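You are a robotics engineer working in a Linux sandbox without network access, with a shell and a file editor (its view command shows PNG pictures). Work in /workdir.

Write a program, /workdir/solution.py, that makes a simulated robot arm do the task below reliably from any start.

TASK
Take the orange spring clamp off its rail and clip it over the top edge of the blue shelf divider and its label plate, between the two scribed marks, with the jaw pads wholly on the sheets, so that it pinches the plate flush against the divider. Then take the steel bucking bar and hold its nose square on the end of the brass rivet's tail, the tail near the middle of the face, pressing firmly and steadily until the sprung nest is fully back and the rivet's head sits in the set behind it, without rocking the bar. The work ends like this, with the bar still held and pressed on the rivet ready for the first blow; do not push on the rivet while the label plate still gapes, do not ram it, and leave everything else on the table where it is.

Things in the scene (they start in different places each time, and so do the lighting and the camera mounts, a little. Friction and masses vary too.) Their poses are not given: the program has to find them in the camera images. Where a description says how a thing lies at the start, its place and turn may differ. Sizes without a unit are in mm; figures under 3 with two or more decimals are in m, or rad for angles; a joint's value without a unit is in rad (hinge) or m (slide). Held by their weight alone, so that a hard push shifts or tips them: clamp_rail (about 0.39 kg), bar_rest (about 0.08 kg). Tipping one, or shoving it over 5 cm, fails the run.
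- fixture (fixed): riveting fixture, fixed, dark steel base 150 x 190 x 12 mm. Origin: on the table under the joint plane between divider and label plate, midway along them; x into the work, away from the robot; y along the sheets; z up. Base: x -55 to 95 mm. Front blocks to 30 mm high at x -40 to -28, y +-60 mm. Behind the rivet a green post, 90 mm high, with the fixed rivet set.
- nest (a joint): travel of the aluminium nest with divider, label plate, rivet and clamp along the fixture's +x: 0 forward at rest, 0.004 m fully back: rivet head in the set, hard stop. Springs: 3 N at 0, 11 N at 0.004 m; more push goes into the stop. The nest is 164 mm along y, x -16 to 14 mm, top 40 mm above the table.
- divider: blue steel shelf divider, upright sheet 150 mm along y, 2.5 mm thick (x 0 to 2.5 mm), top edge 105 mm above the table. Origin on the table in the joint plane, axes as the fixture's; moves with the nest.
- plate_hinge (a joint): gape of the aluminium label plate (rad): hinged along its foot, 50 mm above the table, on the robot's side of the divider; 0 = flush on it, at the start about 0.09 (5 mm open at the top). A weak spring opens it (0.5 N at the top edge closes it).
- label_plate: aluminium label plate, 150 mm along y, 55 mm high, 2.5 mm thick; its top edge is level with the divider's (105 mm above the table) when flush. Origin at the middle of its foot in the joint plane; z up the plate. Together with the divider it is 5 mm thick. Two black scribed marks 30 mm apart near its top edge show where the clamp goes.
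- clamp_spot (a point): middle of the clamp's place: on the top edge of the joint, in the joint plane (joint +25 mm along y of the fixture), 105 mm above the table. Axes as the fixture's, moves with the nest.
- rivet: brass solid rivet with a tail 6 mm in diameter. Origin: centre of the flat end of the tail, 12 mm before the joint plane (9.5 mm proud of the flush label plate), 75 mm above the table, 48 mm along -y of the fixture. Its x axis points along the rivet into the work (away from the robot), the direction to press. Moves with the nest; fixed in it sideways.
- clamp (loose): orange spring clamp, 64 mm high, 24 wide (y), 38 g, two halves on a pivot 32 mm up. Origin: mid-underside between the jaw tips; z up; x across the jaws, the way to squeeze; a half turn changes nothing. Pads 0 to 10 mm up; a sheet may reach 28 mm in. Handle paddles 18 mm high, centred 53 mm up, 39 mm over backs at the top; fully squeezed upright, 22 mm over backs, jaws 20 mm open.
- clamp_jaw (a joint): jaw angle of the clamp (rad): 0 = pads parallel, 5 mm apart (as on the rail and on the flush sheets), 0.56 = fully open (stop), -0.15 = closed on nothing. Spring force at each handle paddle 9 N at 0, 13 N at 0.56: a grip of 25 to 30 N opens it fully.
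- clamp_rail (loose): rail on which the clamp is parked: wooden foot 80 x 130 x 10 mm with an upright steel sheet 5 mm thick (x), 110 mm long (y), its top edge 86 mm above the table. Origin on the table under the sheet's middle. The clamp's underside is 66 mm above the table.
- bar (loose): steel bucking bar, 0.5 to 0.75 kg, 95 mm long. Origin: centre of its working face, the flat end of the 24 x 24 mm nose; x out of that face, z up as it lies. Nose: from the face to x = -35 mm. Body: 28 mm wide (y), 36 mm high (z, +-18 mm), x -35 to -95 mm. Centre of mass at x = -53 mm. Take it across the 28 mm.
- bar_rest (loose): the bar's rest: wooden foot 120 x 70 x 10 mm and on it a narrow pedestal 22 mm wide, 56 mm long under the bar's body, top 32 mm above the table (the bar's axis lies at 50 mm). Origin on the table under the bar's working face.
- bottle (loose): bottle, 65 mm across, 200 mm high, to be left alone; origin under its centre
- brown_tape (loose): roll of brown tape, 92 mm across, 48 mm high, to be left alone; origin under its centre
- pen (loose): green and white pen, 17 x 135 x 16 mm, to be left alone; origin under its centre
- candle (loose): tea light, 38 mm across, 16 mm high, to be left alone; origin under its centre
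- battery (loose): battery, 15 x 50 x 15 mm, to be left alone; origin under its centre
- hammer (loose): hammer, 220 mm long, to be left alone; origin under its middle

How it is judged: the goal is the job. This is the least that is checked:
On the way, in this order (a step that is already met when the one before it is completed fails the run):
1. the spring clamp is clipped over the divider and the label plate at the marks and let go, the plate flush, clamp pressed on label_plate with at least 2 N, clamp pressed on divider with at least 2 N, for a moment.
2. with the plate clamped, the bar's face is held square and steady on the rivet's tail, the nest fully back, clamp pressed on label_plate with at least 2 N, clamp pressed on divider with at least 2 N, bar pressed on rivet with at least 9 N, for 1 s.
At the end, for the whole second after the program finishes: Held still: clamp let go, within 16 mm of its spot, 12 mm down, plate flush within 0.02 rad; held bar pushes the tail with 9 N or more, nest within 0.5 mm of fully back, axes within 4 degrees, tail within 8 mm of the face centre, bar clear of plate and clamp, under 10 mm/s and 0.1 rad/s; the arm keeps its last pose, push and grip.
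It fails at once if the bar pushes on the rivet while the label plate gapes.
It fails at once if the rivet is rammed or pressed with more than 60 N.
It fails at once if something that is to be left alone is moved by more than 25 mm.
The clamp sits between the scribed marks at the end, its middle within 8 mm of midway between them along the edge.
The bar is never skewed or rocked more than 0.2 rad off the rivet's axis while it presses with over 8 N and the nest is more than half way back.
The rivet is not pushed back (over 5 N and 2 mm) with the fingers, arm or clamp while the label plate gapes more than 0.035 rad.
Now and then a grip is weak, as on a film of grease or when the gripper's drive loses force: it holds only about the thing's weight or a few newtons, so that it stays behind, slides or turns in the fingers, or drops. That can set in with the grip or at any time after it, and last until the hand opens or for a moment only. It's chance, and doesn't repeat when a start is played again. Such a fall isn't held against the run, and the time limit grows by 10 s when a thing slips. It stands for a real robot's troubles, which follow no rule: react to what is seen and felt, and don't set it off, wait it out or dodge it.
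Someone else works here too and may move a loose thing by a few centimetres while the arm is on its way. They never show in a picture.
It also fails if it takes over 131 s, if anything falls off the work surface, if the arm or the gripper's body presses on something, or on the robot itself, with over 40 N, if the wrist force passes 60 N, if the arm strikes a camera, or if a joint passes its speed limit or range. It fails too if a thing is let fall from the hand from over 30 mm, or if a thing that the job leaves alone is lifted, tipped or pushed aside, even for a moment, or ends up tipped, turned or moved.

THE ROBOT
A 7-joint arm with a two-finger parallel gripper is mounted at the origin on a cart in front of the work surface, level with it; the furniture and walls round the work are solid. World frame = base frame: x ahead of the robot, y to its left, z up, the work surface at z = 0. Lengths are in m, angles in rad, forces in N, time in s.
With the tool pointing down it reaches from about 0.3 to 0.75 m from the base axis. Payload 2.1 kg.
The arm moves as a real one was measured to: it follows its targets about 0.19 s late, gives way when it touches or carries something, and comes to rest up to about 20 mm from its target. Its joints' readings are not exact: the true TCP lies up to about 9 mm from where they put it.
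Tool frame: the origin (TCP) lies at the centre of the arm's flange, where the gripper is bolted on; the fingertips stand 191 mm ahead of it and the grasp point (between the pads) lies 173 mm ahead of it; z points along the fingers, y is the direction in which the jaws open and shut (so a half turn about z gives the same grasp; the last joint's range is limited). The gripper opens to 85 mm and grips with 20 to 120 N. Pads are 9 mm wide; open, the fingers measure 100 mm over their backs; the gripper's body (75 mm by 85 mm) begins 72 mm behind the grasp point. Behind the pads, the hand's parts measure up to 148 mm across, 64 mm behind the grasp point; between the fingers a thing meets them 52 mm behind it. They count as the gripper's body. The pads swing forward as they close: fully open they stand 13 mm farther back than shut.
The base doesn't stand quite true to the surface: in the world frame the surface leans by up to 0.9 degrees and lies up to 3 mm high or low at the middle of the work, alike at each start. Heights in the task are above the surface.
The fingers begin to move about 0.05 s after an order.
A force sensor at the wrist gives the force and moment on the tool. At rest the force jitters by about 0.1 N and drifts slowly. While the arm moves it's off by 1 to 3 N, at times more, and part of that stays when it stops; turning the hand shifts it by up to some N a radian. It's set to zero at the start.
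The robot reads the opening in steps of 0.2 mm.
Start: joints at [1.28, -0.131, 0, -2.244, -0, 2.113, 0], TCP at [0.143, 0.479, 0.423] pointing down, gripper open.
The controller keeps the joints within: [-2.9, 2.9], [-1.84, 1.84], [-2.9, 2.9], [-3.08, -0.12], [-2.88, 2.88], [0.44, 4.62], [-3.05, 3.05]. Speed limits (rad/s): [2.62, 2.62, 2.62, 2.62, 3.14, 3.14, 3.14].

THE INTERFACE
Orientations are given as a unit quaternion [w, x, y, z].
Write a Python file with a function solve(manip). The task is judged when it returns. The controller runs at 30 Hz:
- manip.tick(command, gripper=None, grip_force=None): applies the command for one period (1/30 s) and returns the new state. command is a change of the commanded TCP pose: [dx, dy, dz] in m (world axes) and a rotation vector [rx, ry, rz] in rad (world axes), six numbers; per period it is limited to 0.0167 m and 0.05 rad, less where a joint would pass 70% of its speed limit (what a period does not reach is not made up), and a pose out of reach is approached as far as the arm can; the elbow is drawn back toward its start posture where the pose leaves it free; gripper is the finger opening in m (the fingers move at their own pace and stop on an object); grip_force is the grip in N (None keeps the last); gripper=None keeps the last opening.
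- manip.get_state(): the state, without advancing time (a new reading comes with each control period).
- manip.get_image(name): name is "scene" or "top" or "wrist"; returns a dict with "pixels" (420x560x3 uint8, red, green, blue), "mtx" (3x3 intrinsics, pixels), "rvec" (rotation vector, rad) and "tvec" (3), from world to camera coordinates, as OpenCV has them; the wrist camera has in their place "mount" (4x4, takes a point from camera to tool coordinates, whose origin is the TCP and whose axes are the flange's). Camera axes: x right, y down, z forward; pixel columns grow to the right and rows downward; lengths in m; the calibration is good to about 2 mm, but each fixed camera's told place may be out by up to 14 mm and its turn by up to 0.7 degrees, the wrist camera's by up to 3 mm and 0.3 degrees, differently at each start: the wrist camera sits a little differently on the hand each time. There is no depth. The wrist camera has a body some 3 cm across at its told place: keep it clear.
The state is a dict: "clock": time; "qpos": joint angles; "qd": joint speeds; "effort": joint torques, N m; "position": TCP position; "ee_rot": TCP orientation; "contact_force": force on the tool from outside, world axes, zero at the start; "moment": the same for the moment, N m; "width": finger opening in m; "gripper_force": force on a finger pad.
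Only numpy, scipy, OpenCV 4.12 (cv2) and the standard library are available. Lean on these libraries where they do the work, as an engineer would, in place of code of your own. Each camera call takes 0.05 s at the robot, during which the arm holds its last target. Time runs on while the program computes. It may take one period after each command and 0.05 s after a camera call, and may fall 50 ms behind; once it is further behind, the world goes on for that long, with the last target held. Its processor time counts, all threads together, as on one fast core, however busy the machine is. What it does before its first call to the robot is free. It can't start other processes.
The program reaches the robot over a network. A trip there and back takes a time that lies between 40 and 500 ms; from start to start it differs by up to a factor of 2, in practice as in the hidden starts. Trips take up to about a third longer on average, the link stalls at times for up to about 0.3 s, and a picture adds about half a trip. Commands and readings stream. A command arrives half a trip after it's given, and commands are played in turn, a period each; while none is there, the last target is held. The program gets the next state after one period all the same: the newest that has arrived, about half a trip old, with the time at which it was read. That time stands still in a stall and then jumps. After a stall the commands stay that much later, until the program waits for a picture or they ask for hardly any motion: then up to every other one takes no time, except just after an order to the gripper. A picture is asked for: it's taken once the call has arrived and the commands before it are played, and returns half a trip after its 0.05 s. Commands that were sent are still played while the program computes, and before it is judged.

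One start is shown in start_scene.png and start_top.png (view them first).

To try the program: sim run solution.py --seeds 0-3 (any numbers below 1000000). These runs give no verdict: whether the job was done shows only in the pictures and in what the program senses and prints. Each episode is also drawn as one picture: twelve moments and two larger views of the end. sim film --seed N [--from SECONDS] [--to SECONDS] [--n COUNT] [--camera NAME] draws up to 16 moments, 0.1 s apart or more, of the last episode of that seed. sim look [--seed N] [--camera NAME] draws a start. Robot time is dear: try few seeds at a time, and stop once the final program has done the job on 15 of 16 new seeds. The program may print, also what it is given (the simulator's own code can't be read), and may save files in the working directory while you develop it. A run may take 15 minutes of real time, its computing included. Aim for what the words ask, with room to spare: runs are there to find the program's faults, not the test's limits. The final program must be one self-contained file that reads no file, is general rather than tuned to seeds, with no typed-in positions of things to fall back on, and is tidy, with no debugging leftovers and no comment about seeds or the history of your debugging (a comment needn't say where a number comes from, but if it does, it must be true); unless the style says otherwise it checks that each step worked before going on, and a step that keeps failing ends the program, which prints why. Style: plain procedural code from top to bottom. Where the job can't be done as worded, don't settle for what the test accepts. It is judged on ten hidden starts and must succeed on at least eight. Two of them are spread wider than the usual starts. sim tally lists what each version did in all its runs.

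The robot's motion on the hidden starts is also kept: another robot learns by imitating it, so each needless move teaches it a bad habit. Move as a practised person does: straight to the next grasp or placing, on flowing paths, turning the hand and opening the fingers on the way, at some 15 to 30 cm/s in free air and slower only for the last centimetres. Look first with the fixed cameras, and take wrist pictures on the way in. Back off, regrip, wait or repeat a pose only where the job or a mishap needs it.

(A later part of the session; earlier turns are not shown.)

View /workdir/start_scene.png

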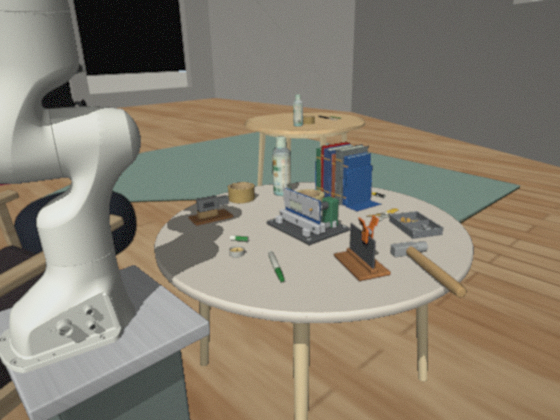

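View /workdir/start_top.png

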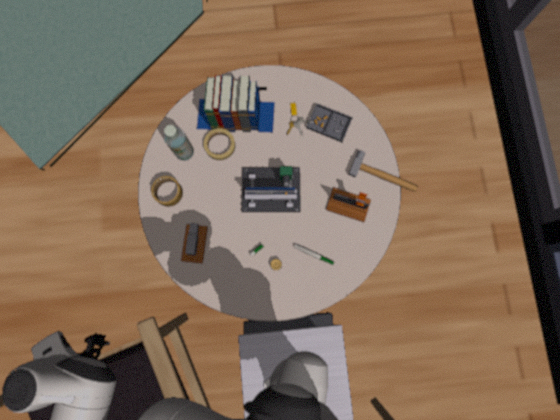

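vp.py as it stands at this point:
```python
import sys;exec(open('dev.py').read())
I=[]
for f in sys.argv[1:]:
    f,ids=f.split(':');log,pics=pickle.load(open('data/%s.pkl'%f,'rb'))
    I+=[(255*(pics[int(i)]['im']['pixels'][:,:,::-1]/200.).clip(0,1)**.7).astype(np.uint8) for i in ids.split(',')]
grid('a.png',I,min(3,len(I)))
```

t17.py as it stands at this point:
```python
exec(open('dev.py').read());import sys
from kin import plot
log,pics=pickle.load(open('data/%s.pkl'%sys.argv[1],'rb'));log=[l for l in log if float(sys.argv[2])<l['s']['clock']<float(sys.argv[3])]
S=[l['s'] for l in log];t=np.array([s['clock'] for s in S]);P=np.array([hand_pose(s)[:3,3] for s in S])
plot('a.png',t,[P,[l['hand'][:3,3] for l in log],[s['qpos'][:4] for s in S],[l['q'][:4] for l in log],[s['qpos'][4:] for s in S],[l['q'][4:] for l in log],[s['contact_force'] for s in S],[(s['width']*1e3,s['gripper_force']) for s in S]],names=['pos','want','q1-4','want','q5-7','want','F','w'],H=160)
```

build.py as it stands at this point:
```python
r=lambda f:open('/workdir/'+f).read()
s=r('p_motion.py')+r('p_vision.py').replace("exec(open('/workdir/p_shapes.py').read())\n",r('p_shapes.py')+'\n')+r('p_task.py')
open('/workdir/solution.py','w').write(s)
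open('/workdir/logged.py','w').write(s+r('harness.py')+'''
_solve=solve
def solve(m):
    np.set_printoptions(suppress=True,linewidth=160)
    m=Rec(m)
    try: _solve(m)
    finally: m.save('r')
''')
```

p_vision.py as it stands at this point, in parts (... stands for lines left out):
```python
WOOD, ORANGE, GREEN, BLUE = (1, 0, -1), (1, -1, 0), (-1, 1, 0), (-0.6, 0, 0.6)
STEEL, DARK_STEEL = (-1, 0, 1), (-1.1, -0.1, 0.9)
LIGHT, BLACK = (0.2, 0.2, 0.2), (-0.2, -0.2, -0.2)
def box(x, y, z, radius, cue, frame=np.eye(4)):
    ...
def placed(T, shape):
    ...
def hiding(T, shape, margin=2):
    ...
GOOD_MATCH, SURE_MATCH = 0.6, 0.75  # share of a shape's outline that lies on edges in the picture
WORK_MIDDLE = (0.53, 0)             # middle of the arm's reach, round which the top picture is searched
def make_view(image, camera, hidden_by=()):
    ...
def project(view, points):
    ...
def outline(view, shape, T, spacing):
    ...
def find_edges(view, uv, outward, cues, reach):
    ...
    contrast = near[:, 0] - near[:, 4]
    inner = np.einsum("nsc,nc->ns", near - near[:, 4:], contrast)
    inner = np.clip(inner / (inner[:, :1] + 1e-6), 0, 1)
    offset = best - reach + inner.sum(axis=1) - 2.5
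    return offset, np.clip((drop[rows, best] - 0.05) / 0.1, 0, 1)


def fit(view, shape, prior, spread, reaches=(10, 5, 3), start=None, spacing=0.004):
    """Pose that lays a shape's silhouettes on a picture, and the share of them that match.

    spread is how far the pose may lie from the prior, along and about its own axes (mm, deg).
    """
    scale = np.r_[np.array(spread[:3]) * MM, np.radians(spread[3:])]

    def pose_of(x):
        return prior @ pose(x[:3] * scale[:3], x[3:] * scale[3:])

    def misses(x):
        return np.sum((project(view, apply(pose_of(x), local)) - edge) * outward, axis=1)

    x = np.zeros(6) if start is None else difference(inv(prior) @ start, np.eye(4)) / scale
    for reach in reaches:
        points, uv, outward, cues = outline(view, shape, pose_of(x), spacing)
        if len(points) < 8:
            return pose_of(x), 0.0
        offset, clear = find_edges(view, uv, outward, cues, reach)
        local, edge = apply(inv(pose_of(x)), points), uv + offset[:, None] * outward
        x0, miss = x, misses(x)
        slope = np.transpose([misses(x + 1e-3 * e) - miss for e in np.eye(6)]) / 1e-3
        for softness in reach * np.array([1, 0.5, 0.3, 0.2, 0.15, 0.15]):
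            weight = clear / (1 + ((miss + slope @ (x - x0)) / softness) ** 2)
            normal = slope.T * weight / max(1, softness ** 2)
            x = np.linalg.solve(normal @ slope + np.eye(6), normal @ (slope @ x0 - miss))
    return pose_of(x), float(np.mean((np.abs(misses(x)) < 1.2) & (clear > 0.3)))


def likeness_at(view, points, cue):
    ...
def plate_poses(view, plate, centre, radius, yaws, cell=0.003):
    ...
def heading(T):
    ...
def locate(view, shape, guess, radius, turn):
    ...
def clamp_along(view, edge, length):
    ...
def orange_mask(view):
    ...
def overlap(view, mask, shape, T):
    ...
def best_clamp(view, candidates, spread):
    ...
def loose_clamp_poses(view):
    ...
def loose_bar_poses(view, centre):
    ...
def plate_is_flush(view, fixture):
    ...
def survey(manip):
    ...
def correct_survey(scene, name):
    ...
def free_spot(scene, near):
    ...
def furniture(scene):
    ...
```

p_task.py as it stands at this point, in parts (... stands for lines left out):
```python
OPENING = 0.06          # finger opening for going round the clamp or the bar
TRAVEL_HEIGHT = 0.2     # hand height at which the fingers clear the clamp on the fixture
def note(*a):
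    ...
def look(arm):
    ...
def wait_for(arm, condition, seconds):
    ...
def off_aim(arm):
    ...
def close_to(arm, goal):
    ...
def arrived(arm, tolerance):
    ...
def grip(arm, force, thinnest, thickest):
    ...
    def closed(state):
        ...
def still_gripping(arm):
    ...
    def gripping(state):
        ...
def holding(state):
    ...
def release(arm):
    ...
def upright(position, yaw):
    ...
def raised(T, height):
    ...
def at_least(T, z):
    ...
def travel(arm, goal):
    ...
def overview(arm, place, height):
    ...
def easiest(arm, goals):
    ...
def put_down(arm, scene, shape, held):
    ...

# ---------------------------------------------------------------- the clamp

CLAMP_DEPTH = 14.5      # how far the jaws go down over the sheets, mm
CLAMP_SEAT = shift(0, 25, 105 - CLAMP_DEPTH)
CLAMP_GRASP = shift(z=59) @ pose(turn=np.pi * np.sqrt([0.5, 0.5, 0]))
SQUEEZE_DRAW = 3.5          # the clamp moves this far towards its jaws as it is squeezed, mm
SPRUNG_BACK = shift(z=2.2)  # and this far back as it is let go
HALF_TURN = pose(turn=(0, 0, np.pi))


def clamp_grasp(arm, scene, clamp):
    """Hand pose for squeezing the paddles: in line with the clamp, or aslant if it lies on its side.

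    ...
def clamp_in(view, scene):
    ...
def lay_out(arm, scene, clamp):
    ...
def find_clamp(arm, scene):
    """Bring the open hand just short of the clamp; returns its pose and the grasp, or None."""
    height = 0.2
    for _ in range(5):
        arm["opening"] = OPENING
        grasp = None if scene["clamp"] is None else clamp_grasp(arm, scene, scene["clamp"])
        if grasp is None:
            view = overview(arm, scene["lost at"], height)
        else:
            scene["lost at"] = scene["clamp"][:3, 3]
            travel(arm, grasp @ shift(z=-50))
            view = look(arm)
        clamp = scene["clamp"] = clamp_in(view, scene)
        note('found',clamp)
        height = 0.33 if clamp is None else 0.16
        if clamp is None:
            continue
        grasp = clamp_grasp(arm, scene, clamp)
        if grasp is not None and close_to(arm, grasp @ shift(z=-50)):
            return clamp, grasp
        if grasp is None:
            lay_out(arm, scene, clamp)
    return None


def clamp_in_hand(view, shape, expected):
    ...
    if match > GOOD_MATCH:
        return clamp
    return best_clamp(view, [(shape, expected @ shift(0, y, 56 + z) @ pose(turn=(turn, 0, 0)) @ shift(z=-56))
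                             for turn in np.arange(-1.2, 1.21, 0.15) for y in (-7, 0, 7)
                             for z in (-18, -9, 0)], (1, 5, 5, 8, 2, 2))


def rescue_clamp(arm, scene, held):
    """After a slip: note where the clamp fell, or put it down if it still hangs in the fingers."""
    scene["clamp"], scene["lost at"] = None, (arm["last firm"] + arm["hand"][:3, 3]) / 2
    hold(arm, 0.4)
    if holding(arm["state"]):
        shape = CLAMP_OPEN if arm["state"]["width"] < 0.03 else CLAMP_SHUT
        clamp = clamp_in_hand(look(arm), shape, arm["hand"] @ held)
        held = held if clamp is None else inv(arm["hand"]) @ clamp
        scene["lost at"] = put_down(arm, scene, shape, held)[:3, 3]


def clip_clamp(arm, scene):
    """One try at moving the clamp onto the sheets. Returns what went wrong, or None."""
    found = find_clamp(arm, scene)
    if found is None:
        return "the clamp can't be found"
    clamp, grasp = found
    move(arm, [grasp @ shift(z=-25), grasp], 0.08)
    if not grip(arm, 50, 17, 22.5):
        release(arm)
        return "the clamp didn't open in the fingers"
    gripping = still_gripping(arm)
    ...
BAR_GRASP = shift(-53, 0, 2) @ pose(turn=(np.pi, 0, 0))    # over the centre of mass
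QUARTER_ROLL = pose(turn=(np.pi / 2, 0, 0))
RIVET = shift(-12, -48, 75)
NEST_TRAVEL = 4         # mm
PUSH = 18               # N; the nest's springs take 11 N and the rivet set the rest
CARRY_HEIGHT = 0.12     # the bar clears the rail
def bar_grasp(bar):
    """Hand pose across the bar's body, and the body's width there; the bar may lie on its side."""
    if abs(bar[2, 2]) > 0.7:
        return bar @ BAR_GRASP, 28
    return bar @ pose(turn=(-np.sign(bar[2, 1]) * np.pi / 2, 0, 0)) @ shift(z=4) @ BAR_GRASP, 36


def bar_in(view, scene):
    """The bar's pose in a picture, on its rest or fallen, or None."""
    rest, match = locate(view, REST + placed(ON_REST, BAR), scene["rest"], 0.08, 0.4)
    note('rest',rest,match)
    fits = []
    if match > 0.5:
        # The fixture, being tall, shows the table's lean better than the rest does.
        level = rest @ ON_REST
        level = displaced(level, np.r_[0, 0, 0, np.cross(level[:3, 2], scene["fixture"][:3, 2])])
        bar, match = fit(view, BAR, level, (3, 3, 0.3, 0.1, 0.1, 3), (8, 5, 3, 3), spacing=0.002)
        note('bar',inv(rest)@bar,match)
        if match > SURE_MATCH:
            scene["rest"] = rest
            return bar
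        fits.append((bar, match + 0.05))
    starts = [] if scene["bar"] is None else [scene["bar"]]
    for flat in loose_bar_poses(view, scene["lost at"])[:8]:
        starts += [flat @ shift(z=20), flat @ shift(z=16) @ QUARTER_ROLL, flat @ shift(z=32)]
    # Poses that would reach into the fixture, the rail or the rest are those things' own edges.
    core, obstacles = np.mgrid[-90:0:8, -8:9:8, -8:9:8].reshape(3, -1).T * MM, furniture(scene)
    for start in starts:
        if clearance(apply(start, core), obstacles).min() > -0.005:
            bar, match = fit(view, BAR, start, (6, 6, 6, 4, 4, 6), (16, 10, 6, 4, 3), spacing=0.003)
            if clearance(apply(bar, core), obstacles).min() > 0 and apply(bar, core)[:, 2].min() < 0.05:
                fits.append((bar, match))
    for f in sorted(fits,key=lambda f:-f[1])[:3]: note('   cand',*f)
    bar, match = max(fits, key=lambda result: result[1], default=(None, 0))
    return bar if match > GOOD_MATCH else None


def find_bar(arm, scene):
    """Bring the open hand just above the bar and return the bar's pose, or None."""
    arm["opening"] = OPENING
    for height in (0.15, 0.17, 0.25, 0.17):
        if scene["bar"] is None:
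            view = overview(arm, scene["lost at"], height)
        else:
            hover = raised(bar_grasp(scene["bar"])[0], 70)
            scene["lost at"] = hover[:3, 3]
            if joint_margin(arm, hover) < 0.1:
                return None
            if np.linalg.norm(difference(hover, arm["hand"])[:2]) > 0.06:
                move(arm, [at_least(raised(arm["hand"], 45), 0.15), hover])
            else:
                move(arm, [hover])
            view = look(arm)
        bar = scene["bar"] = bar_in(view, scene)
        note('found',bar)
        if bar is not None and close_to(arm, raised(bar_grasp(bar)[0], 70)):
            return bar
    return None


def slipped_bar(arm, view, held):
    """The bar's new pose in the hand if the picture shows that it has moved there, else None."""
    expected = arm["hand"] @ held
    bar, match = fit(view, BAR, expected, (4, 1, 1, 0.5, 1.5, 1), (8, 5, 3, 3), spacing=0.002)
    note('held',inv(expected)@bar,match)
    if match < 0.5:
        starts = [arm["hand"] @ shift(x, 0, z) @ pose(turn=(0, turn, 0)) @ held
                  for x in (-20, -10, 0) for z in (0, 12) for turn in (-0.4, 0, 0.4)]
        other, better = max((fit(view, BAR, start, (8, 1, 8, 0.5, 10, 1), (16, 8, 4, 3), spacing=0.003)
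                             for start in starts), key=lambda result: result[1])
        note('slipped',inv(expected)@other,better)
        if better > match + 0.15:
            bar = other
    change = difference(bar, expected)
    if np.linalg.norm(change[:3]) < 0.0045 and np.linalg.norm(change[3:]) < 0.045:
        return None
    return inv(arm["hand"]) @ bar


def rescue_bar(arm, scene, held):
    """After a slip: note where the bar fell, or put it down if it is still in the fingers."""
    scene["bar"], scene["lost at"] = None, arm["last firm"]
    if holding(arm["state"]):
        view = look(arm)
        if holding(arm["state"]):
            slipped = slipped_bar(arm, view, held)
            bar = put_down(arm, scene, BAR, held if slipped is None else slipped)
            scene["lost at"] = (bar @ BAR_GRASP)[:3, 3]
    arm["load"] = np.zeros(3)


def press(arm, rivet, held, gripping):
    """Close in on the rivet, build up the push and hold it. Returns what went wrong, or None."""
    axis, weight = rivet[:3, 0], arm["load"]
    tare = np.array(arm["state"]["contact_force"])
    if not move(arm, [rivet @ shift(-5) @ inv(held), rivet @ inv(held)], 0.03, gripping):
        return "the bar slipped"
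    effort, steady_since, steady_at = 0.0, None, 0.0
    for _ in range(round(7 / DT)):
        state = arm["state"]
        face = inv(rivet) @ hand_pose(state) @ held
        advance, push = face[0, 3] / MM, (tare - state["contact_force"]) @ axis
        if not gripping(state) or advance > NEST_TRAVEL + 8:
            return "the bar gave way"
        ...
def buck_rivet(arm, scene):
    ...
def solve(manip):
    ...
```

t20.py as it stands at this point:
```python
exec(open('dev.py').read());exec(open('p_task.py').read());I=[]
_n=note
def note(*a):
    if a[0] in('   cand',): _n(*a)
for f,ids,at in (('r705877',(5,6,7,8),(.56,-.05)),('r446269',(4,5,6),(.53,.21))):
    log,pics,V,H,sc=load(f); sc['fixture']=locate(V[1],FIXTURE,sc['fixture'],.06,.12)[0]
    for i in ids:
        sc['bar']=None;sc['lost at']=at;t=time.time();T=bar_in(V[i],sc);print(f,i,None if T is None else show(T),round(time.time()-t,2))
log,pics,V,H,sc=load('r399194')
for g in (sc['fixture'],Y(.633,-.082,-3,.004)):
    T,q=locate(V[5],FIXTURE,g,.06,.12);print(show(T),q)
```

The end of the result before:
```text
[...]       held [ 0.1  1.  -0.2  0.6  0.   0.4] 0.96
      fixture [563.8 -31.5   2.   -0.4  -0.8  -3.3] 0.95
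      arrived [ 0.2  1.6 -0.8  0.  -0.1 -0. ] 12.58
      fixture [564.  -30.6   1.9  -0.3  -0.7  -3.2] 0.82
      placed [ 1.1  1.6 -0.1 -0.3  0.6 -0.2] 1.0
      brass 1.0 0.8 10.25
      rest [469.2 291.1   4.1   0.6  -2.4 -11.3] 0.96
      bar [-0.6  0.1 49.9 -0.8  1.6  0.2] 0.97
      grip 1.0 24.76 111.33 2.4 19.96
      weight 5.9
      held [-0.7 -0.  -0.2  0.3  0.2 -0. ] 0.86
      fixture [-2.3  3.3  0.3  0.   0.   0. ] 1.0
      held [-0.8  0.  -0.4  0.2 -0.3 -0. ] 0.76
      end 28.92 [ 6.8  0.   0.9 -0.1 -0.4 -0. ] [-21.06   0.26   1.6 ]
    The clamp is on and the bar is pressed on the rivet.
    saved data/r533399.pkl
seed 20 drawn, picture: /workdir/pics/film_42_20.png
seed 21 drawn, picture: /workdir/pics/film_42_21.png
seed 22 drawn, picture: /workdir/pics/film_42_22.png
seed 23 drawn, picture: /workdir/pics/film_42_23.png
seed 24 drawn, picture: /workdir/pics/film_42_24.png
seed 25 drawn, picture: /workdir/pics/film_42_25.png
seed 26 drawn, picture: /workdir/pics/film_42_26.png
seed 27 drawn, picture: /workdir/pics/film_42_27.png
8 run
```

```bash
cd /workdir; awk '/seed 23: ran/,/saved/' o1.txt | grep -e found -e Trouble -e grip; python3 vp.py r888296:4,5,6,7,8,9; cp a.png b.png; python3 t17.py r888296 19 32
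```

View /workdir/b.png

View /workdir/a.png

```text
      found [ 488.  -281.2   65.2   -0.1   -0.4    8.2]
      grip 1.0 19.03 52.95 0.68 8.28
      found [533.1 213.8  53.2  -0.1  -0.8  -6.8]
      grip 1.0 24.76 110.77 2.56 20.13
    Trouble bucking the rivet: the bar slipped.
      found [409.7 268.8  22.7   0.6  -1.7  -6.9]
      found [537.4 216.2  47.   -0.1  -0.8  -4. ]
      found None
      found [625.7 270.7  29.6   1.9  -2.5 -78.5]
    Trouble bucking the rivet: the bar can't be found or reached.
      found None
      found [535.  208.3  54.6  -0.1  -0.8  -5.6]
      found None
      found None
    Trouble bucking the rivet: the bar can't be found or reached.
      found None
      found None
      found None
      found None
    Trouble bucking the rivet: the bar can't be found or reached.
```

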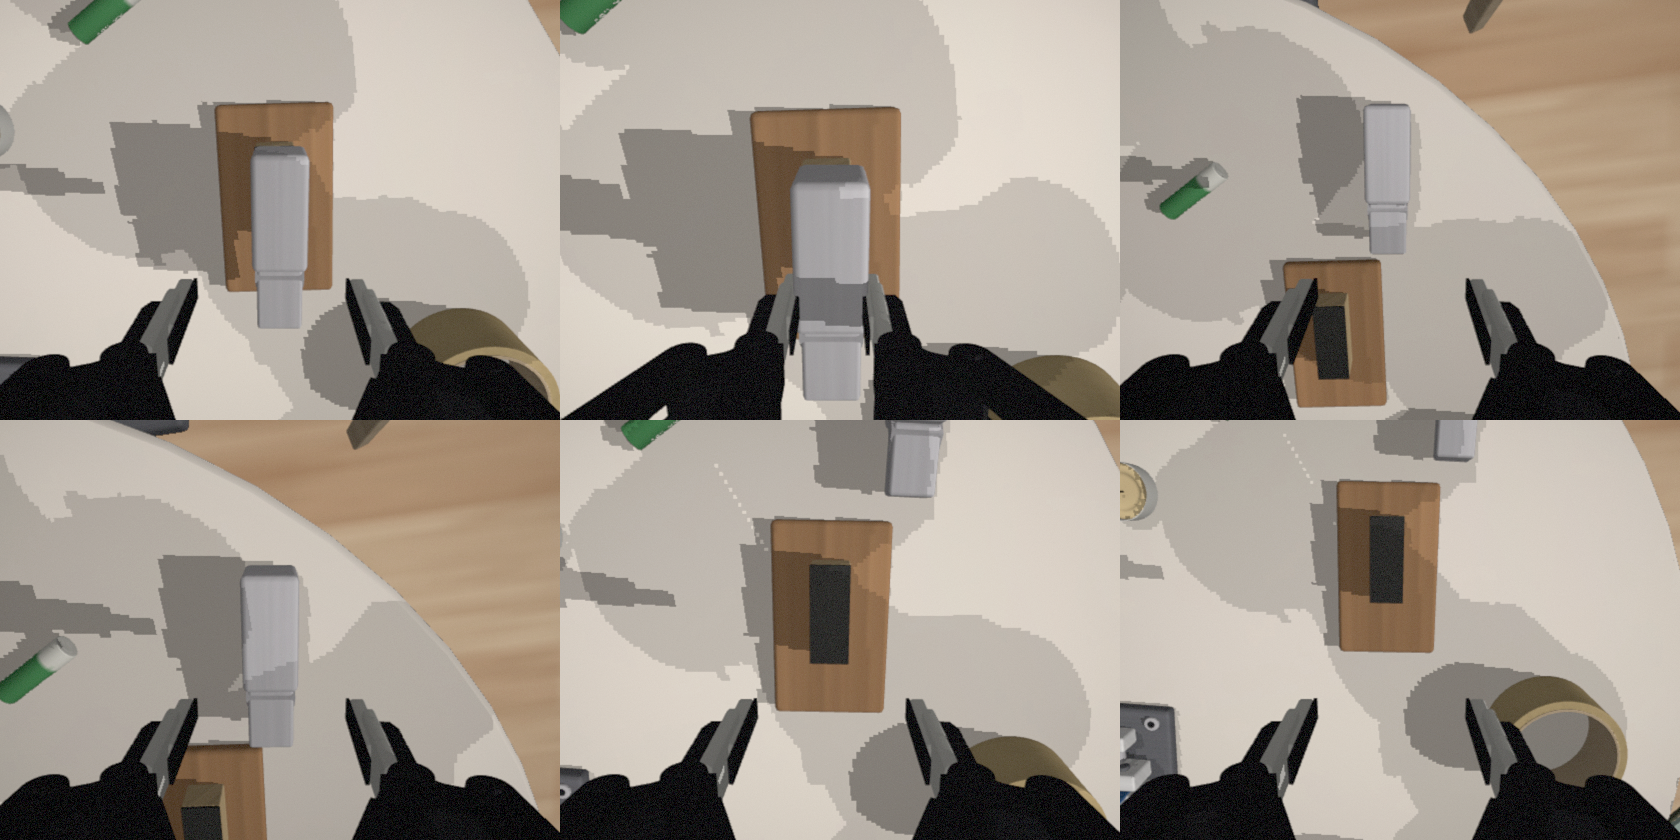

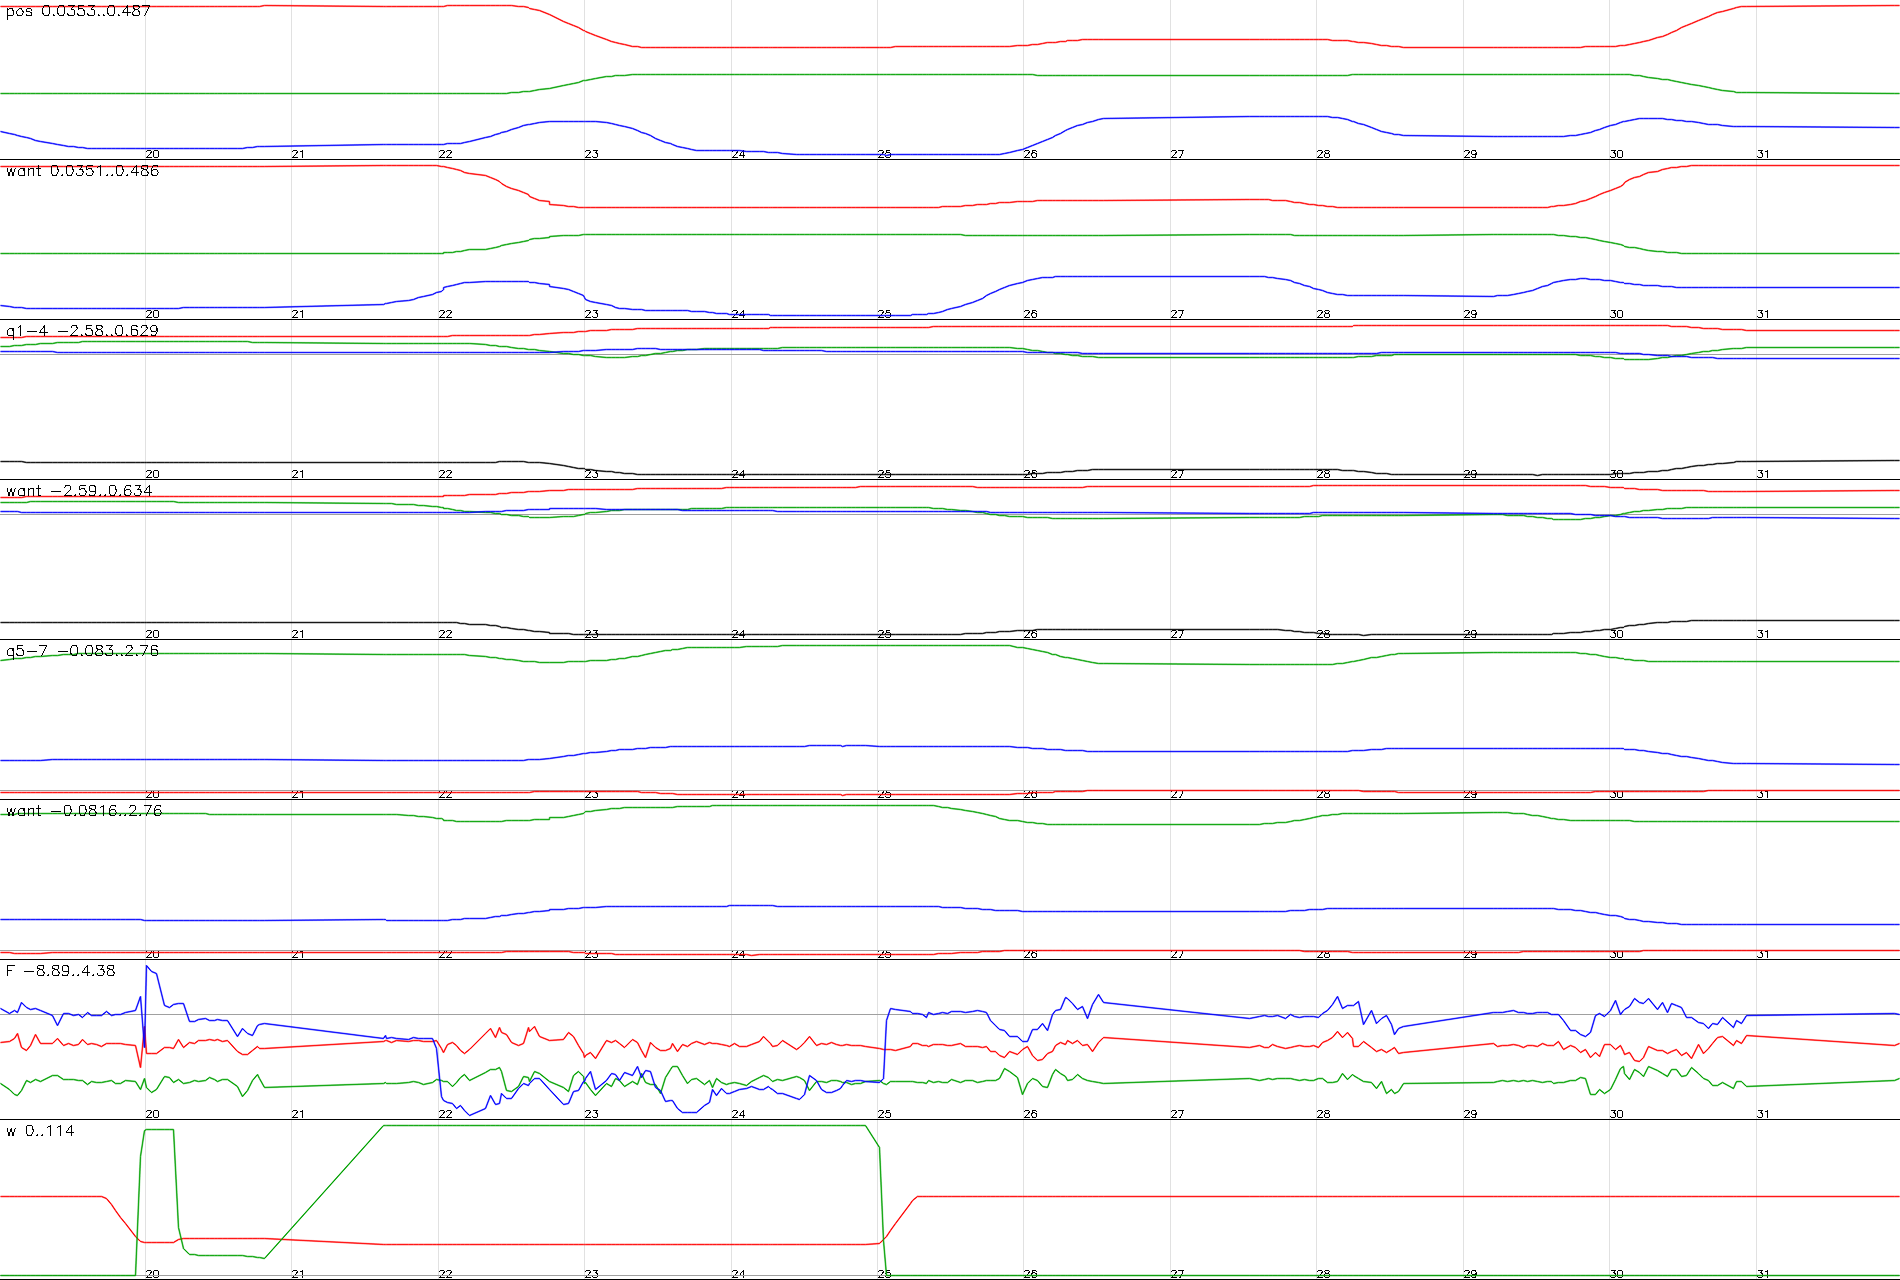

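```bash
cd /workdir; python3 - <<'E'
s=open('p_vision.py').read()
s=s.replace("reaches=(10, 5, 3), start=None, spacing=0.004):","reaches, spacing=0.004, least=0.1):")
s=s.replace('''its own axes (mm, deg).
''','''its own axes (mm, deg).
    reaches are the search distances of the rounds, in pixels. An outline of which less than
    the length `least` is in view is marked down.
''')
s=s.replace("    x = np.zeros(6) if start is None else difference(inv(prior) @ start, np.eye(4)) / scale\n","    x = np.zeros(6)\n")
s=s.replace("    return pose_of(x), float(np.mean((np.abs(misses(x)) < 1.2) & (clear > 0.3)))","    matched = (np.abs(misses(x)) < 1.2) & (clear > 0.3)\n    return pose_of(x), matched.sum() / max(len(matched), least / spacing)")
open('p_vision.py','w').write(s)
s=open('p_task.py').read()
a=s.index('def bar_in(');b=s.index('def slipped_bar')
s=s[:a]+'''def bar_in(view, scene):
    """The bar's pose in a picture, on its rest or fallen, or None."""
    core = np.mgrid[-90:0:8, -8:9:8, -8:9:8].reshape(3, -1).T * MM

    def is_grey(bar):
        return np.mean(likeness_at(view, apply(bar, core * [1, 0, 0]) + [0, 0, 0.013], WOOD) < 0.3) > 0.8

    fits = [(None, GOOD_MATCH)]
    rest, match = locate(view, REST + placed(ON_REST, BAR), scene["rest"], 0.08, 0.4)
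    note('rest',rest,match)
    if match > 0.5:
        # The fixture, being tall, shows the table's lean better than the rest does.
        level = rest @ ON_REST
        level = displaced(level, np.r_[0, 0, 0, np.cross(level[:3, 2], scene["fixture"][:3, 2])])
        bar, match = fit(view, BAR, level, (3, 3, 0.3, 0.1, 0.1, 3), (8, 5, 3, 3), 0.002, 0.18)
        note('bar',inv(rest)@bar,match,is_grey(bar))
        if match > GOOD_MATCH and is_grey(bar):
            scene["rest"] = rest
            if match > SURE_MATCH - 0.05:
                return bar
            fits.append((bar, match + 0.1))
    starts = [] if scene["bar"] is None else [scene["bar"]]
    for flat in loose_bar_poses(view, scene["lost at"])[:8]:
        starts += [flat @ shift(z=20), flat @ shift(z=16) @ QUARTER_ROLL, flat @ shift(z=32)]
    # Poses that would reach into the fixture, the rail or the rest are those things' own edges.
    obstacles = furniture(scene)
    for start in starts:
        if clearance(apply(start, core), obstacles).min() > -0.009:
            bar, match = fit(view, BAR, start, (6, 6, 6, 4, 4, 6), (16, 10, 6, 4, 3), 0.003, 0.18)
            if clearance(apply(bar, core), obstacles).min() > -0.003 and is_grey(bar):
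                fits.append((bar, match))
    for f in sorted(fits,key=lambda f:-f[1])[:3]: note('   cand',*f)
    return max(fits, key=lambda result: result[1])[0]


def find_bar(arm, scene):
    """Bring the open hand just above the bar and return the bar's pose, or None."""
    arm["opening"] = OPENING
    if scene["bar"] is not None:
        scene["lost at"] = (scene["bar"] @ BAR_GRASP)[:3, 3]
    for height in (0.15, 0.17, 0.26, 0.17):
        hover = None if scene["bar"] is None else raised(bar_grasp(scene["bar"])[0], 70)
        if hover is None or joint_margin(arm, hover) < 0.1:
            view = overview(arm, scene["lost at"], height)
        else:
            far = np.linalg.norm(difference(hover, arm["hand"])[:2]) > 0.06
            move(arm, [at_least(raised(arm["hand"], 45), 0.15), hover] if far else [hover])
            view = look(arm)
        bar = scene["bar"] = bar_in(view, scene)
        note('found',bar)
        if bar is not None and close_to(arm, raised(bar_grasp(bar)[0], 70)):
            return bar
    return None


'''+s[b:]
a=s.index('def rescue_bar');b=s.index('def press')
s=s[:a]+'''def rescue_bar(arm, scene, held):
    """After a slip: note where the bar fell, or put it down if it is still in the fingers."""
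    home, scene["bar"], scene["lost at"] = scene["bar"], None, arm["last firm"]
    view = look(arm) if holding(arm["state"]) else None
    if view is not None and holding(arm["state"]):
        slipped = slipped_bar(arm, view, held)
        held = held if slipped is None else slipped
        back = difference(home @ BAR_GRASP, arm["hand"] @ held @ BAR_GRASP)
        if np.linalg.norm(back[:2]) < 0.05 and np.linalg.norm(back[3:]) < 0.3:
            down = home @ inv(held)     # it is still over the place that it came from
            move(arm, [raised(down, max(0, -back[2]) / MM / 2), down], 0.08)
            release(arm)
            bar = home
        else:
            bar = put_down(arm, scene, BAR, held)
        scene["bar"], scene["lost at"] = (bar if abs(bar[2, 0]) < 0.15 else None), (bar @ BAR_GRASP)[:3, 3]
    arm["load"] = np.zeros(3)


'''+s[b:]
a=s.index('def rescue_clamp');b=s.index('def clip_clamp')
s=s[:a]+'''def rescue_clamp(arm, scene, held):
    """After a slip: note where the clamp fell, or put it down if it still hangs in the fingers."""
    home, scene["clamp"] = scene["clamp"], None
    scene["lost at"] = (arm["last firm"] + arm["hand"][:3, 3]) / 2
    view = look(arm) if holding(arm["state"]) else None
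    if view is not None and holding(arm["state"]):
        shape = CLAMP_OPEN if arm["state"]["width"] < 0.03 else CLAMP_SHUT
        seen = clamp_in_hand(view, shape, arm["hand"] @ held)
        clamp = arm["hand"] @ held if seen is None else seen
        if np.linalg.norm(difference(clamp, home)[:3]) < 0.014:     # it is still on its edge
            release(arm)
        else:
            clamp = put_down(arm, scene, shape, inv(arm["hand"]) @ clamp)
        scene["clamp"], scene["lost at"] = (clamp if clamp[2, 2] > 0.95 else None), clamp[:3, 3]


'''+s[b:]
s=s.replace('''    height = 0.2
    for _ in range(5):''','''    height = 0.2
    if scene["clamp"] is not None:
        scene["lost at"] = scene["clamp"][:3, 3]
    for _ in range(5):''').replace('''            scene["lost at"] = scene["clamp"][:3, 3]
            travel''','''            travel''')
s=s.replace("SPRUNG_BACK = shift(z=2.2)","SPRUNG_BACK = shift(z=1.6)")
open('p_task.py','w').write(s)
E
python3 build.py; sed -i "s/for f,ids,at in (/for f,ids,at in (('r888296',(3,5,6,7,8,9,10,11,12),(.4,.27)),/; s/'   cand',)/'   cand','bar')/" t20.py; python3 t20.py
```

```text
  bar [ 0.5 -1.1 49.8  1.3 -1.2 -1.3] 0.97 1.0
r888296 3 [533.11 213.77  53.26  -0.21  -0.88  -6.76] 0.07
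  bar [-0.5 -3.1 50.   0.4  0.2 -0.1] 0.36 0.0
     cand [315.7 281.7  16.4   0.1   1.4 170.7] 0.67
     cand [315.8 281.9  27.2   0.5  -2.2 170.3] 0.63
     cand None 0.6
r888296 5 [315.68 281.72  16.43   0.11   1.44 170.66] 0.91
  bar [ 0.5 -2.2 50.  -0.4 -0.6  0.9] 0.2 0.0
     cand [408.7 271.   20.7   1.6  -1.7  -6.6] 0.9
     cand [408.6 271.   21.1   1.6  -2.3  -6.6] 0.88
     cand None 0.6
r888296 6 [408.71 271.02  20.68   1.57  -1.72  -6.6 ] 0.9
  bar [ 0.3  1.6 50.1  4.3 -1.5  0.5] 0.26 0.0
     cand None 0.6
     cand [ 379.3  266.5   30.9   -6.9   -0.5 -179.9] 0.37
     cand [373.6 267.4  23.2  -2.9  -1.6 179.5] 0.21
r888296 7 None 3.89
  bar [ 0.1 -1.6 50.1 -3.1 -1.6 -0.2] 0.35 0.0
     cand None 0.6
r888296 8 None 4.56
  bar [ 0.   0.  50.  -0.3 -0.7  0. ] 0.0 0.0
     cand None 0.6
     cand [ 526.1  200.1   23.5   -0.4    1.8 -119.9] 0.02
     cand [575.8 277.5  22.1  -0.6   1.2  52.9] 0.0
r888296 9 None 11.14
  bar [ 0.  -0.2 50.  -0.7 -0.9  0.3] 0.27 0.0
     cand None 0.6
     cand [542.6 195.1  33.4   0.    0.6  -6.4] 0.22
     cand [552.3 159.8  24.6  90.3  -7.6   3.2] 0.2
r888296 10 None 8.3
  bar [ 0.4  1.5 50.1  4.1 -1.5  0.6] 0.29 0.0
     cand None 0.6
     cand [468.9 265.4  17.8  96.5   0.6  -5.6] 0.42
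     cand [470.3 266.   21.4   5.6  -3.   -2.1] 0.37
r888296 11 None 3.72
  bar [ 0.7 -4.2 50.  -0.4 -0.5  0.1] 0.31 0.0
     cand None 0.6
r888296 12 None 5.3
  bar [-2.8 -0.1 49.9 -0.8 -0.9  0.2] 0.29 0.0
     cand [585.9 -16.4  24.6  89.6  -4.5  16. ] 0.84
     cand [584.8 -18.9  43.3  -9.1  -4.7  16.2] 0.65
     cand None 0.6
r705877 5 [585.92 -16.44  24.6   89.63  -4.52  15.97] 0.76
  bar [ 0.4  0.  50.  -2.5 -1.5  0.4] 0.37 0.0
     cand [589.1 -16.2  23.5  89.   -2.9   9.8] 0.82
     cand [ 605.3 -121.    26.6    1.1    2.2  -80.4] 0.68
     cand None 0.6
r705877 6 [589.1  -16.22  23.53  89.01  -2.89   9.79] 0.89
  bar [ 0.5 -0.  50.  -2.5 -1.5  0.4] 0.28 0.0
     cand [588.9 -16.7  23.8  88.8  -3.3   9.8] 0.87
     cand None 0.6
     cand [ 494.7  -39.3   35.1   -1.7    0.  -168.1] 0.52
r705877 7 [588.86 -16.7   23.77  88.82  -3.26   9.81] 0.94
  bar [ 0.9  2.3 50.  -0.1 -1.1 -0.1] 0.27 0.0
     cand None 0.6
     cand [ 498.2  -41.    30.3   -1.3   -1.7 -167.6] 0.52
     cand [590.3 -16.   27.4 -14.1   0.7  12.1] 0.45
r705877 8 None 0.97
     cand [554.6 181.7  16.4  89.3  -0.5   3.8] 1.0
     cand None 0.6
     cand [554.1 181.7  20.3   1.7  -9.2   6.3] 0.54
r446269 4 [554.63 181.75  16.43  89.34  -0.46   3.81] 0.55
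  bar [ 0.4  0.5 50.   0.4 -1.3 -0.3] 0.37 0.0
     cand [556.7 182.4  18.   89.6   0.5   3.7] 0.98
     cand None 0.6
     cand [557.2 181.7  16.4  -1.2   4.4   0.6] 0.55
r446269 5 [556.71 182.39  18.03  89.65   0.47   3.68] 0.83
  bar [-0.   0.5 50.  -0.1 -0.7 -0.1] 0.04 0.0
     cand [556.7 182.5  17.1  89.8   0.    3.7] 0.99
     cand None 0.6
     cand [ 463.   170.5   18.    -3.7   -5.1 -173.2] 0.58
r446269 6 [556.72 182.49  17.05  89.84   0.01   3.73] 0.83
[630.95 -86.19   5.23  -0.64  -0.68  -1.94] 0.7816901408450704
[630.94 -86.14   5.31  -0.63  -0.68  -1.93] 0.7816901408450704
```

```bash
cd /workdir && cat build.py && wc -l p_*.py && cat p_motion.py p_shapes.py
```

```bash
cd /workdir && cat p_vision.py
```

```bash
cd /workdir && cat p_task.py; cat t20.py harness.py dev.py
```

```text
r=lambda f:open('/workdir/'+f).read()
s=r('p_motion.py')+r('p_vision.py').replace("exec(open('/workdir/p_shapes.py').read())\n",r('p_shapes.py')+'\n')+r('p_task.py')
open('/workdir/solution.py','w').write(s)
open('/workdir/logged.py','w').write(s+r('harness.py')+'''
_solve=solve
def solve(m):
    np.set_printoptions(suppress=True,linewidth=160)
    m=Rec(m)
    try: _solve(m)
    finally: m.save('r')
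''')
  177 p_motion.py
   59 p_shapes.py
  584 p_task.py
  340 p_vision.py
 1160 total
import cv2
import numpy as np
from scipy.spatial.transform import Rotation

MM = 0.001
DT = 1 / 30

# ---------------------------------------------------------------- poses


def pose(position=(0, 0, 0), turn=(0, 0, 0)):
    """4x4 pose from a position and a rotation vector."""
    T = np.eye(4)
    T[:3, :3] = cv2.Rodrigues(np.array(turn, float))[0]
    T[:3, 3] = position
    return T


def shift(x=0, y=0, z=0):
    """Pure translation, in mm."""
    return pose(np.array([x, y, z]) * MM)


def difference(a, b):
    """Translation and rotation vector, in world axes, that take pose b to pose a."""
    return np.r_[a[:3, 3] - b[:3, 3], Rotation.from_matrix(a[:3, :3] @ b[:3, :3].T).as_rotvec()]


def displaced(T, change):
    """Pose T after a translation and a rotation about its own origin, in world axes."""
    moved = pose(turn=change[3:]) @ T
    moved[:3, 3] = T[:3, 3] + change[:3]
    return moved


def apply(T, points):
    return points @ T[:3, :3].T + T[:3, 3]


inv = np.linalg.inv

# ---------------------------------------------------------------- arm

# Link offset a, offset d and twist of each joint (modified Denavit-Hartenberg).
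LINKS = [(0, 0.333, 0), (0, 0, -1), (0, 0.316, 1), (0.0825, 0, 1),
         (-0.0825, 0.384, -1), (0, 0, 1), (0.088, 0.107, 1)]
START_JOINTS = [1.28, -0.131, 0, -2.244, 0, 2.113, 0]
JOINT_RANGE = np.array([[-2.9, -1.84, -2.9, -3.08, -2.88, 0.44, -3.05],
                        [2.9, 1.84, 2.9, -0.6, 2.88, 4.62, 3.05]])   # the elbow is kept bent
# A model of the compliant arm, used to aim its targets so that it stops where it should.
JOINT_STIFFNESS = np.diag([40, 30, 50, 25, 35, 25, 10])
TOOL_STIFFNESS = np.diag([400, 400, 400, 15, 15, 15])
JOINT_DAMPING = np.diag([4, 6, 5, 5, 3, 2, 1])
TOOL_DAMPING = np.diag([33, 33, 33, 2, 2, 2])
JOINT_INERTIA = np.diag([0.25, 0.85, 0.25, 0.1, 0.06, 0.06, 0.08])
TOOL_INERTIA = np.diag([4.5, 4.5, 4.5, 0, 0, 0])
JOINT_FRICTION = np.array([1.1, 1.1, 0.8, 0.9, 0.8, 0.73, 0.54])
HAND_SAG = np.array([0, 0, -3.2])   # weight that the controller doesn't carry, N
ELBOW_RETURN = 0.65                 # 1/s
GRASP = shift(z=173)                # the "hand" frame: the grasp point, in the tool frame


def kinematics(q):
    """Flange pose and Jacobian."""
    T, axes, origins = np.eye(4), [], []
    for (a, d, twist), angle in zip(LINKS, q):
        c, s, level = np.cos(angle), np.sin(angle), 1 - abs(twist)
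        T = T @ [[c, -s, 0, a], [s * level, c * level, -twist, -d * twist],
                 [s * twist, c * twist, level, d * level], [0, 0, 0, 1]]
        axes.append(T[:3, 2])
        origins.append(T[:3, 3])
    axes = np.array(axes)
    return T, np.vstack([np.cross(axes, T[:3, 3] - origins).T, axes.T])


def damped_inverse(J):
    return J.T @ inv(J @ J.T + 0.015 ** 2 * np.eye(6))


def joint_room(q):
    return min(np.min(q - JOINT_RANGE[0]), np.min(JOINT_RANGE[1] - q))


def hand_pose(state):
    turn = Rotation.from_quat(state["ee_rot"], scalar_first=True).as_rotvec()
    return pose(state["position"], turn) @ GRASP


def connect(manip):
    """All that is remembered about the robot."""
    state = manip.get_state()
    return {"manip": manip, "state": state,
            "hand": hand_pose(state),                   # where the hand should be
            "q": np.array(state["qpos"]),               # the joint angles that go with it
            "speed": np.zeros(7),                       # and their speeds
            "target": kinematics(START_JOINTS)[0],      # the controller's target
            "sliding": np.zeros(7),                     # way each joint last moved, -1 to 1
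            "load": np.zeros(3),                        # outside force expected at the grasp point
            "eased load": np.zeros(3),
            "opening": None, "grip": None,
            "last firm": None,                          # where a grip was last felt to be sound
            "mount": None}                              # the wrist camera in the hand frame


def step(arm, hand):
    """One period towards a hand pose, the target offset for friction, load and lag."""
    flange = hand @ inv(GRASP)
    T, J = kinematics(arm["q"])
    J_inv = damped_inverse(J)
    elbow = (np.eye(7) - J_inv @ J)[:, 2] * -arm["q"][2] * ELBOW_RETURN * DT
    dq = J_inv @ difference(flange, T) + elbow
    if joint_room(arm["q"] + dq) < 0:
        raise RuntimeError("the way leads out of the arm's reach")
    speed = dq / DT
    acceleration = np.clip((speed - arm["speed"]) / DT, -4, 4)
    arm["q"], arm["speed"] = arm["q"] + dq, speed
    arm["sliding"] = np.clip(arm["sliding"] + np.clip(dq / 0.0004, -0.4, 0.4), -1, 1)
    load = arm["eased load"] = 0.7 * arm["eased load"] + 0.3 * arm["load"]
    wrench = np.r_[load + HAND_SAG, np.cross(hand[:3, 3] - flange[:3, 3], load)]
    torque = (JOINT_FRICTION * arm["sliding"] - J.T @ wrench
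              + (JOINT_DAMPING + J.T @ TOOL_DAMPING @ J) @ speed
              + (JOINT_INERTIA + J.T @ TOOL_INERTIA @ J) @ acceleration)
    give = np.linalg.solve(JOINT_STIFFNESS + J.T @ TOOL_STIFFNESS @ J, torque)
    command = difference(displaced(flange, J @ give), arm["target"])
    command /= max(1, np.linalg.norm(command[:3]) / 0.016, np.linalg.norm(command[3:]) / 0.048,
                   np.abs(J_inv @ command).max() / 0.05)
    arm["target"] = displaced(arm["target"], command)
    arm["hand"] = hand
    arm["state"] = arm["manip"].tick(command, arm["opening"], arm["grip"])


def hold(arm, seconds):
    for _ in range(round(seconds / DT)):
        step(arm, arm["hand"])


def path(start, waypoints, speed=0.19):
    """Hand poses, one a period: minimum-jerk strokes that overlap, so corners are rounded."""
    strokes, begin, last = [], 0.0, 0.0
    for a, b in zip([start] + waypoints, waypoints):
        change = difference(b, a)
        seconds = 0.45 + max(np.linalg.norm(change[:3]) / speed,
                             np.linalg.norm(change[3:] / [0.5, 0.5, 0.8]))
        begin += last - 0.6 * min(last, seconds)
        strokes.append((change, begin, seconds))
        last = seconds
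    for t in np.arange(DT, begin + last + DT, DT):
        hand = start
        for change, t0, seconds in strokes:
            u = np.clip((t - t0) / seconds, 0, 1)
            hand = displaced(hand, change * u ** 3 * (10 - 15 * u + 6 * u * u))
        yield hand


def move(arm, waypoints, speed=0.19, go_on=lambda state: True):
    """Follow a path. If go_on(state) turns false, brake gently and return False."""
    stride = np.zeros(6)
    for hand in path(arm["hand"], waypoints, speed):
        if not go_on(arm["state"]):
            for share in np.linspace(0.9, 0, 10):
                step(arm, displaced(arm["hand"], stride * share))
            return False
        stride = difference(hand, arm["hand"])
        step(arm, hand)
    return True


def joint_margin(arm, goal):
    """How near the joints would come to their limits on a direct way to a hand pose, rad."""
    q, margin, change = arm["q"].copy(), np.inf, difference(goal, arm["hand"])
    for share in np.r_[np.linspace(0, 1, 16)[1:], 1, 1]:
        T, J = kinematics(q)
        J_inv = damped_inverse(J)
        q += J_inv @ difference(displaced(arm["hand"], change * share) @ inv(GRASP), T)
        q -= (np.eye(7) - J_inv @ J)[:, 2] * q[2] * 0.15
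        margin = min(margin, joint_room(q))
    return margin
FIXTURE = [box((-55, 95), (-95, 95), (0, 12), 3.5, DARK_STEEL),     # base
           box((-16, 14), (-82, 82), (15, 40), 3.5, LIGHT),         # nest
           box((0, 2.5), (-75, 75), (35, 105), 1, BLUE),            # divider
           box((-7.5, -2.5), (-75, 75), (50, 105), 0, None),        # label plate
           box((49, 76), (-67.8, -28.2), (12, 90), 2, GREEN),       # post
           box((10, 49), (-60, -36), (63, 87), 0, None),            # rivet set
           box((-40, -28), (-70, -50), (12, 30), 3, LIGHT),         # guide blocks
           box((-40, -28), (50, 70), (12, 30), 3, LIGHT),
           box((55.5, 67.5), (50, 70), (12, 30), 3, LIGHT)]
RAIL = [box((-40, 40), (-65, 65), (0, 10), 3.3, WOOD),
        box((-2.5, 2.5), (-55, 55), (20, 86), 1.4, DARK_STEEL)]
REST = [box((-115, 5), (-35, 35), (0, 10), 3.3, WOOD),
        box((-93, -37), (-11, 11), (10, 32), 0, None)]
BAR = [box((-95, -35), (-14, 14), (-18, 18), 3.5, STEEL),
       box((-37, 0), (-12, 12), (-12, 12), 1.5, STEEL)]
HAND_BODY = [box((-38, 38), (-43, 43), (-173, -72), 0, None),       # in the hand frame
             box((-101, -61), (-23, 18), (-172, -132), 0, None)]    # camera
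ON_RAIL, ON_REST = shift(z=66), shift(z=50)     # where the clamp and the bar are parked


def clamp_shape(jaw):
    """Pad, jaw, hub, neck and paddle of each half of the clamp at a jaw angle."""
    shape = []
    for side in (0, np.pi):
        lower = pose((0, 0, 0.032), (0, 0, side)) @ pose(turn=(0, -jaw / 2, 0))
        upper = lower @ pose(turn=(0, 0.28, 0))
        shape += [box((2.5, 7.3), (-10.9, 10.9), (-32, -22), 0.7, BLACK, lower),
                  box((4.8, 8.7), (-10.1, 10.1), (-25.2, 0), 1, ORANGE, lower),
                  box((3.2, 7.1), (-10.8, 10.8), (-4.3, 5.5), 1.3, ORANGE, lower),
                  box((4.3, 8), (-9.1, 9.1), (0, 16.5), 1, ORANGE, upper),
                  box((7.1, 11), (-12, 12), (15.4, 33), 1.3, ORANGE, upper)]
    return shape + [box((-2, 2), (-12, 12), (29, 35), 0, None)]


def finger_shape(width):
    """The black pads, and the fingers and knuckles behind them, in the hand frame."""
    half, tip = width / MM / 2, 18.5 - 13.3 * (max(width, 0) / 0.0855) ** 2.6
    pads, backs = [], []
    for side in (1, -1):
        pads.append(box((-4.4, 4.4), (side * half, side * (half + 1.3)), (tip - 44.4, tip), 0, BLACK))
        backs += [box((-7, 7), (side * (half - 1), side * (half + 13)), (tip - 48, tip + 2), 0, None),
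                  box((-12, 12), (side * (half + 6), side * (half + 20)), (tip - 55, tip - 20), 0, None),
                  box((-20, 20), (side * (half - 3), side * 78), (-85, tip - 55), 0, None)]
    return pads, backs


CLAMP_SHUT, CLAMP_PARKED, CLAMP_SEATED, CLAMP_OPEN = map(clamp_shape, (-0.15, 0, -0.06, 0.57))


def corners(shape):
    """The eight corners of each box."""
    signs = np.mgrid[-1:2:2, -1:2:2, -1:2:2].reshape(3, -1).T
    return np.array([apply(frame, signs * half) for frame, half, _, _ in shape])


def clearance(points, shape):
    """Distance from each point to the nearest box, negative inside it."""
    return np.min([(np.abs(apply(inv(frame), points)) - half).max(axis=-1)
                   for frame, half, _, _ in shape], axis=0)
```

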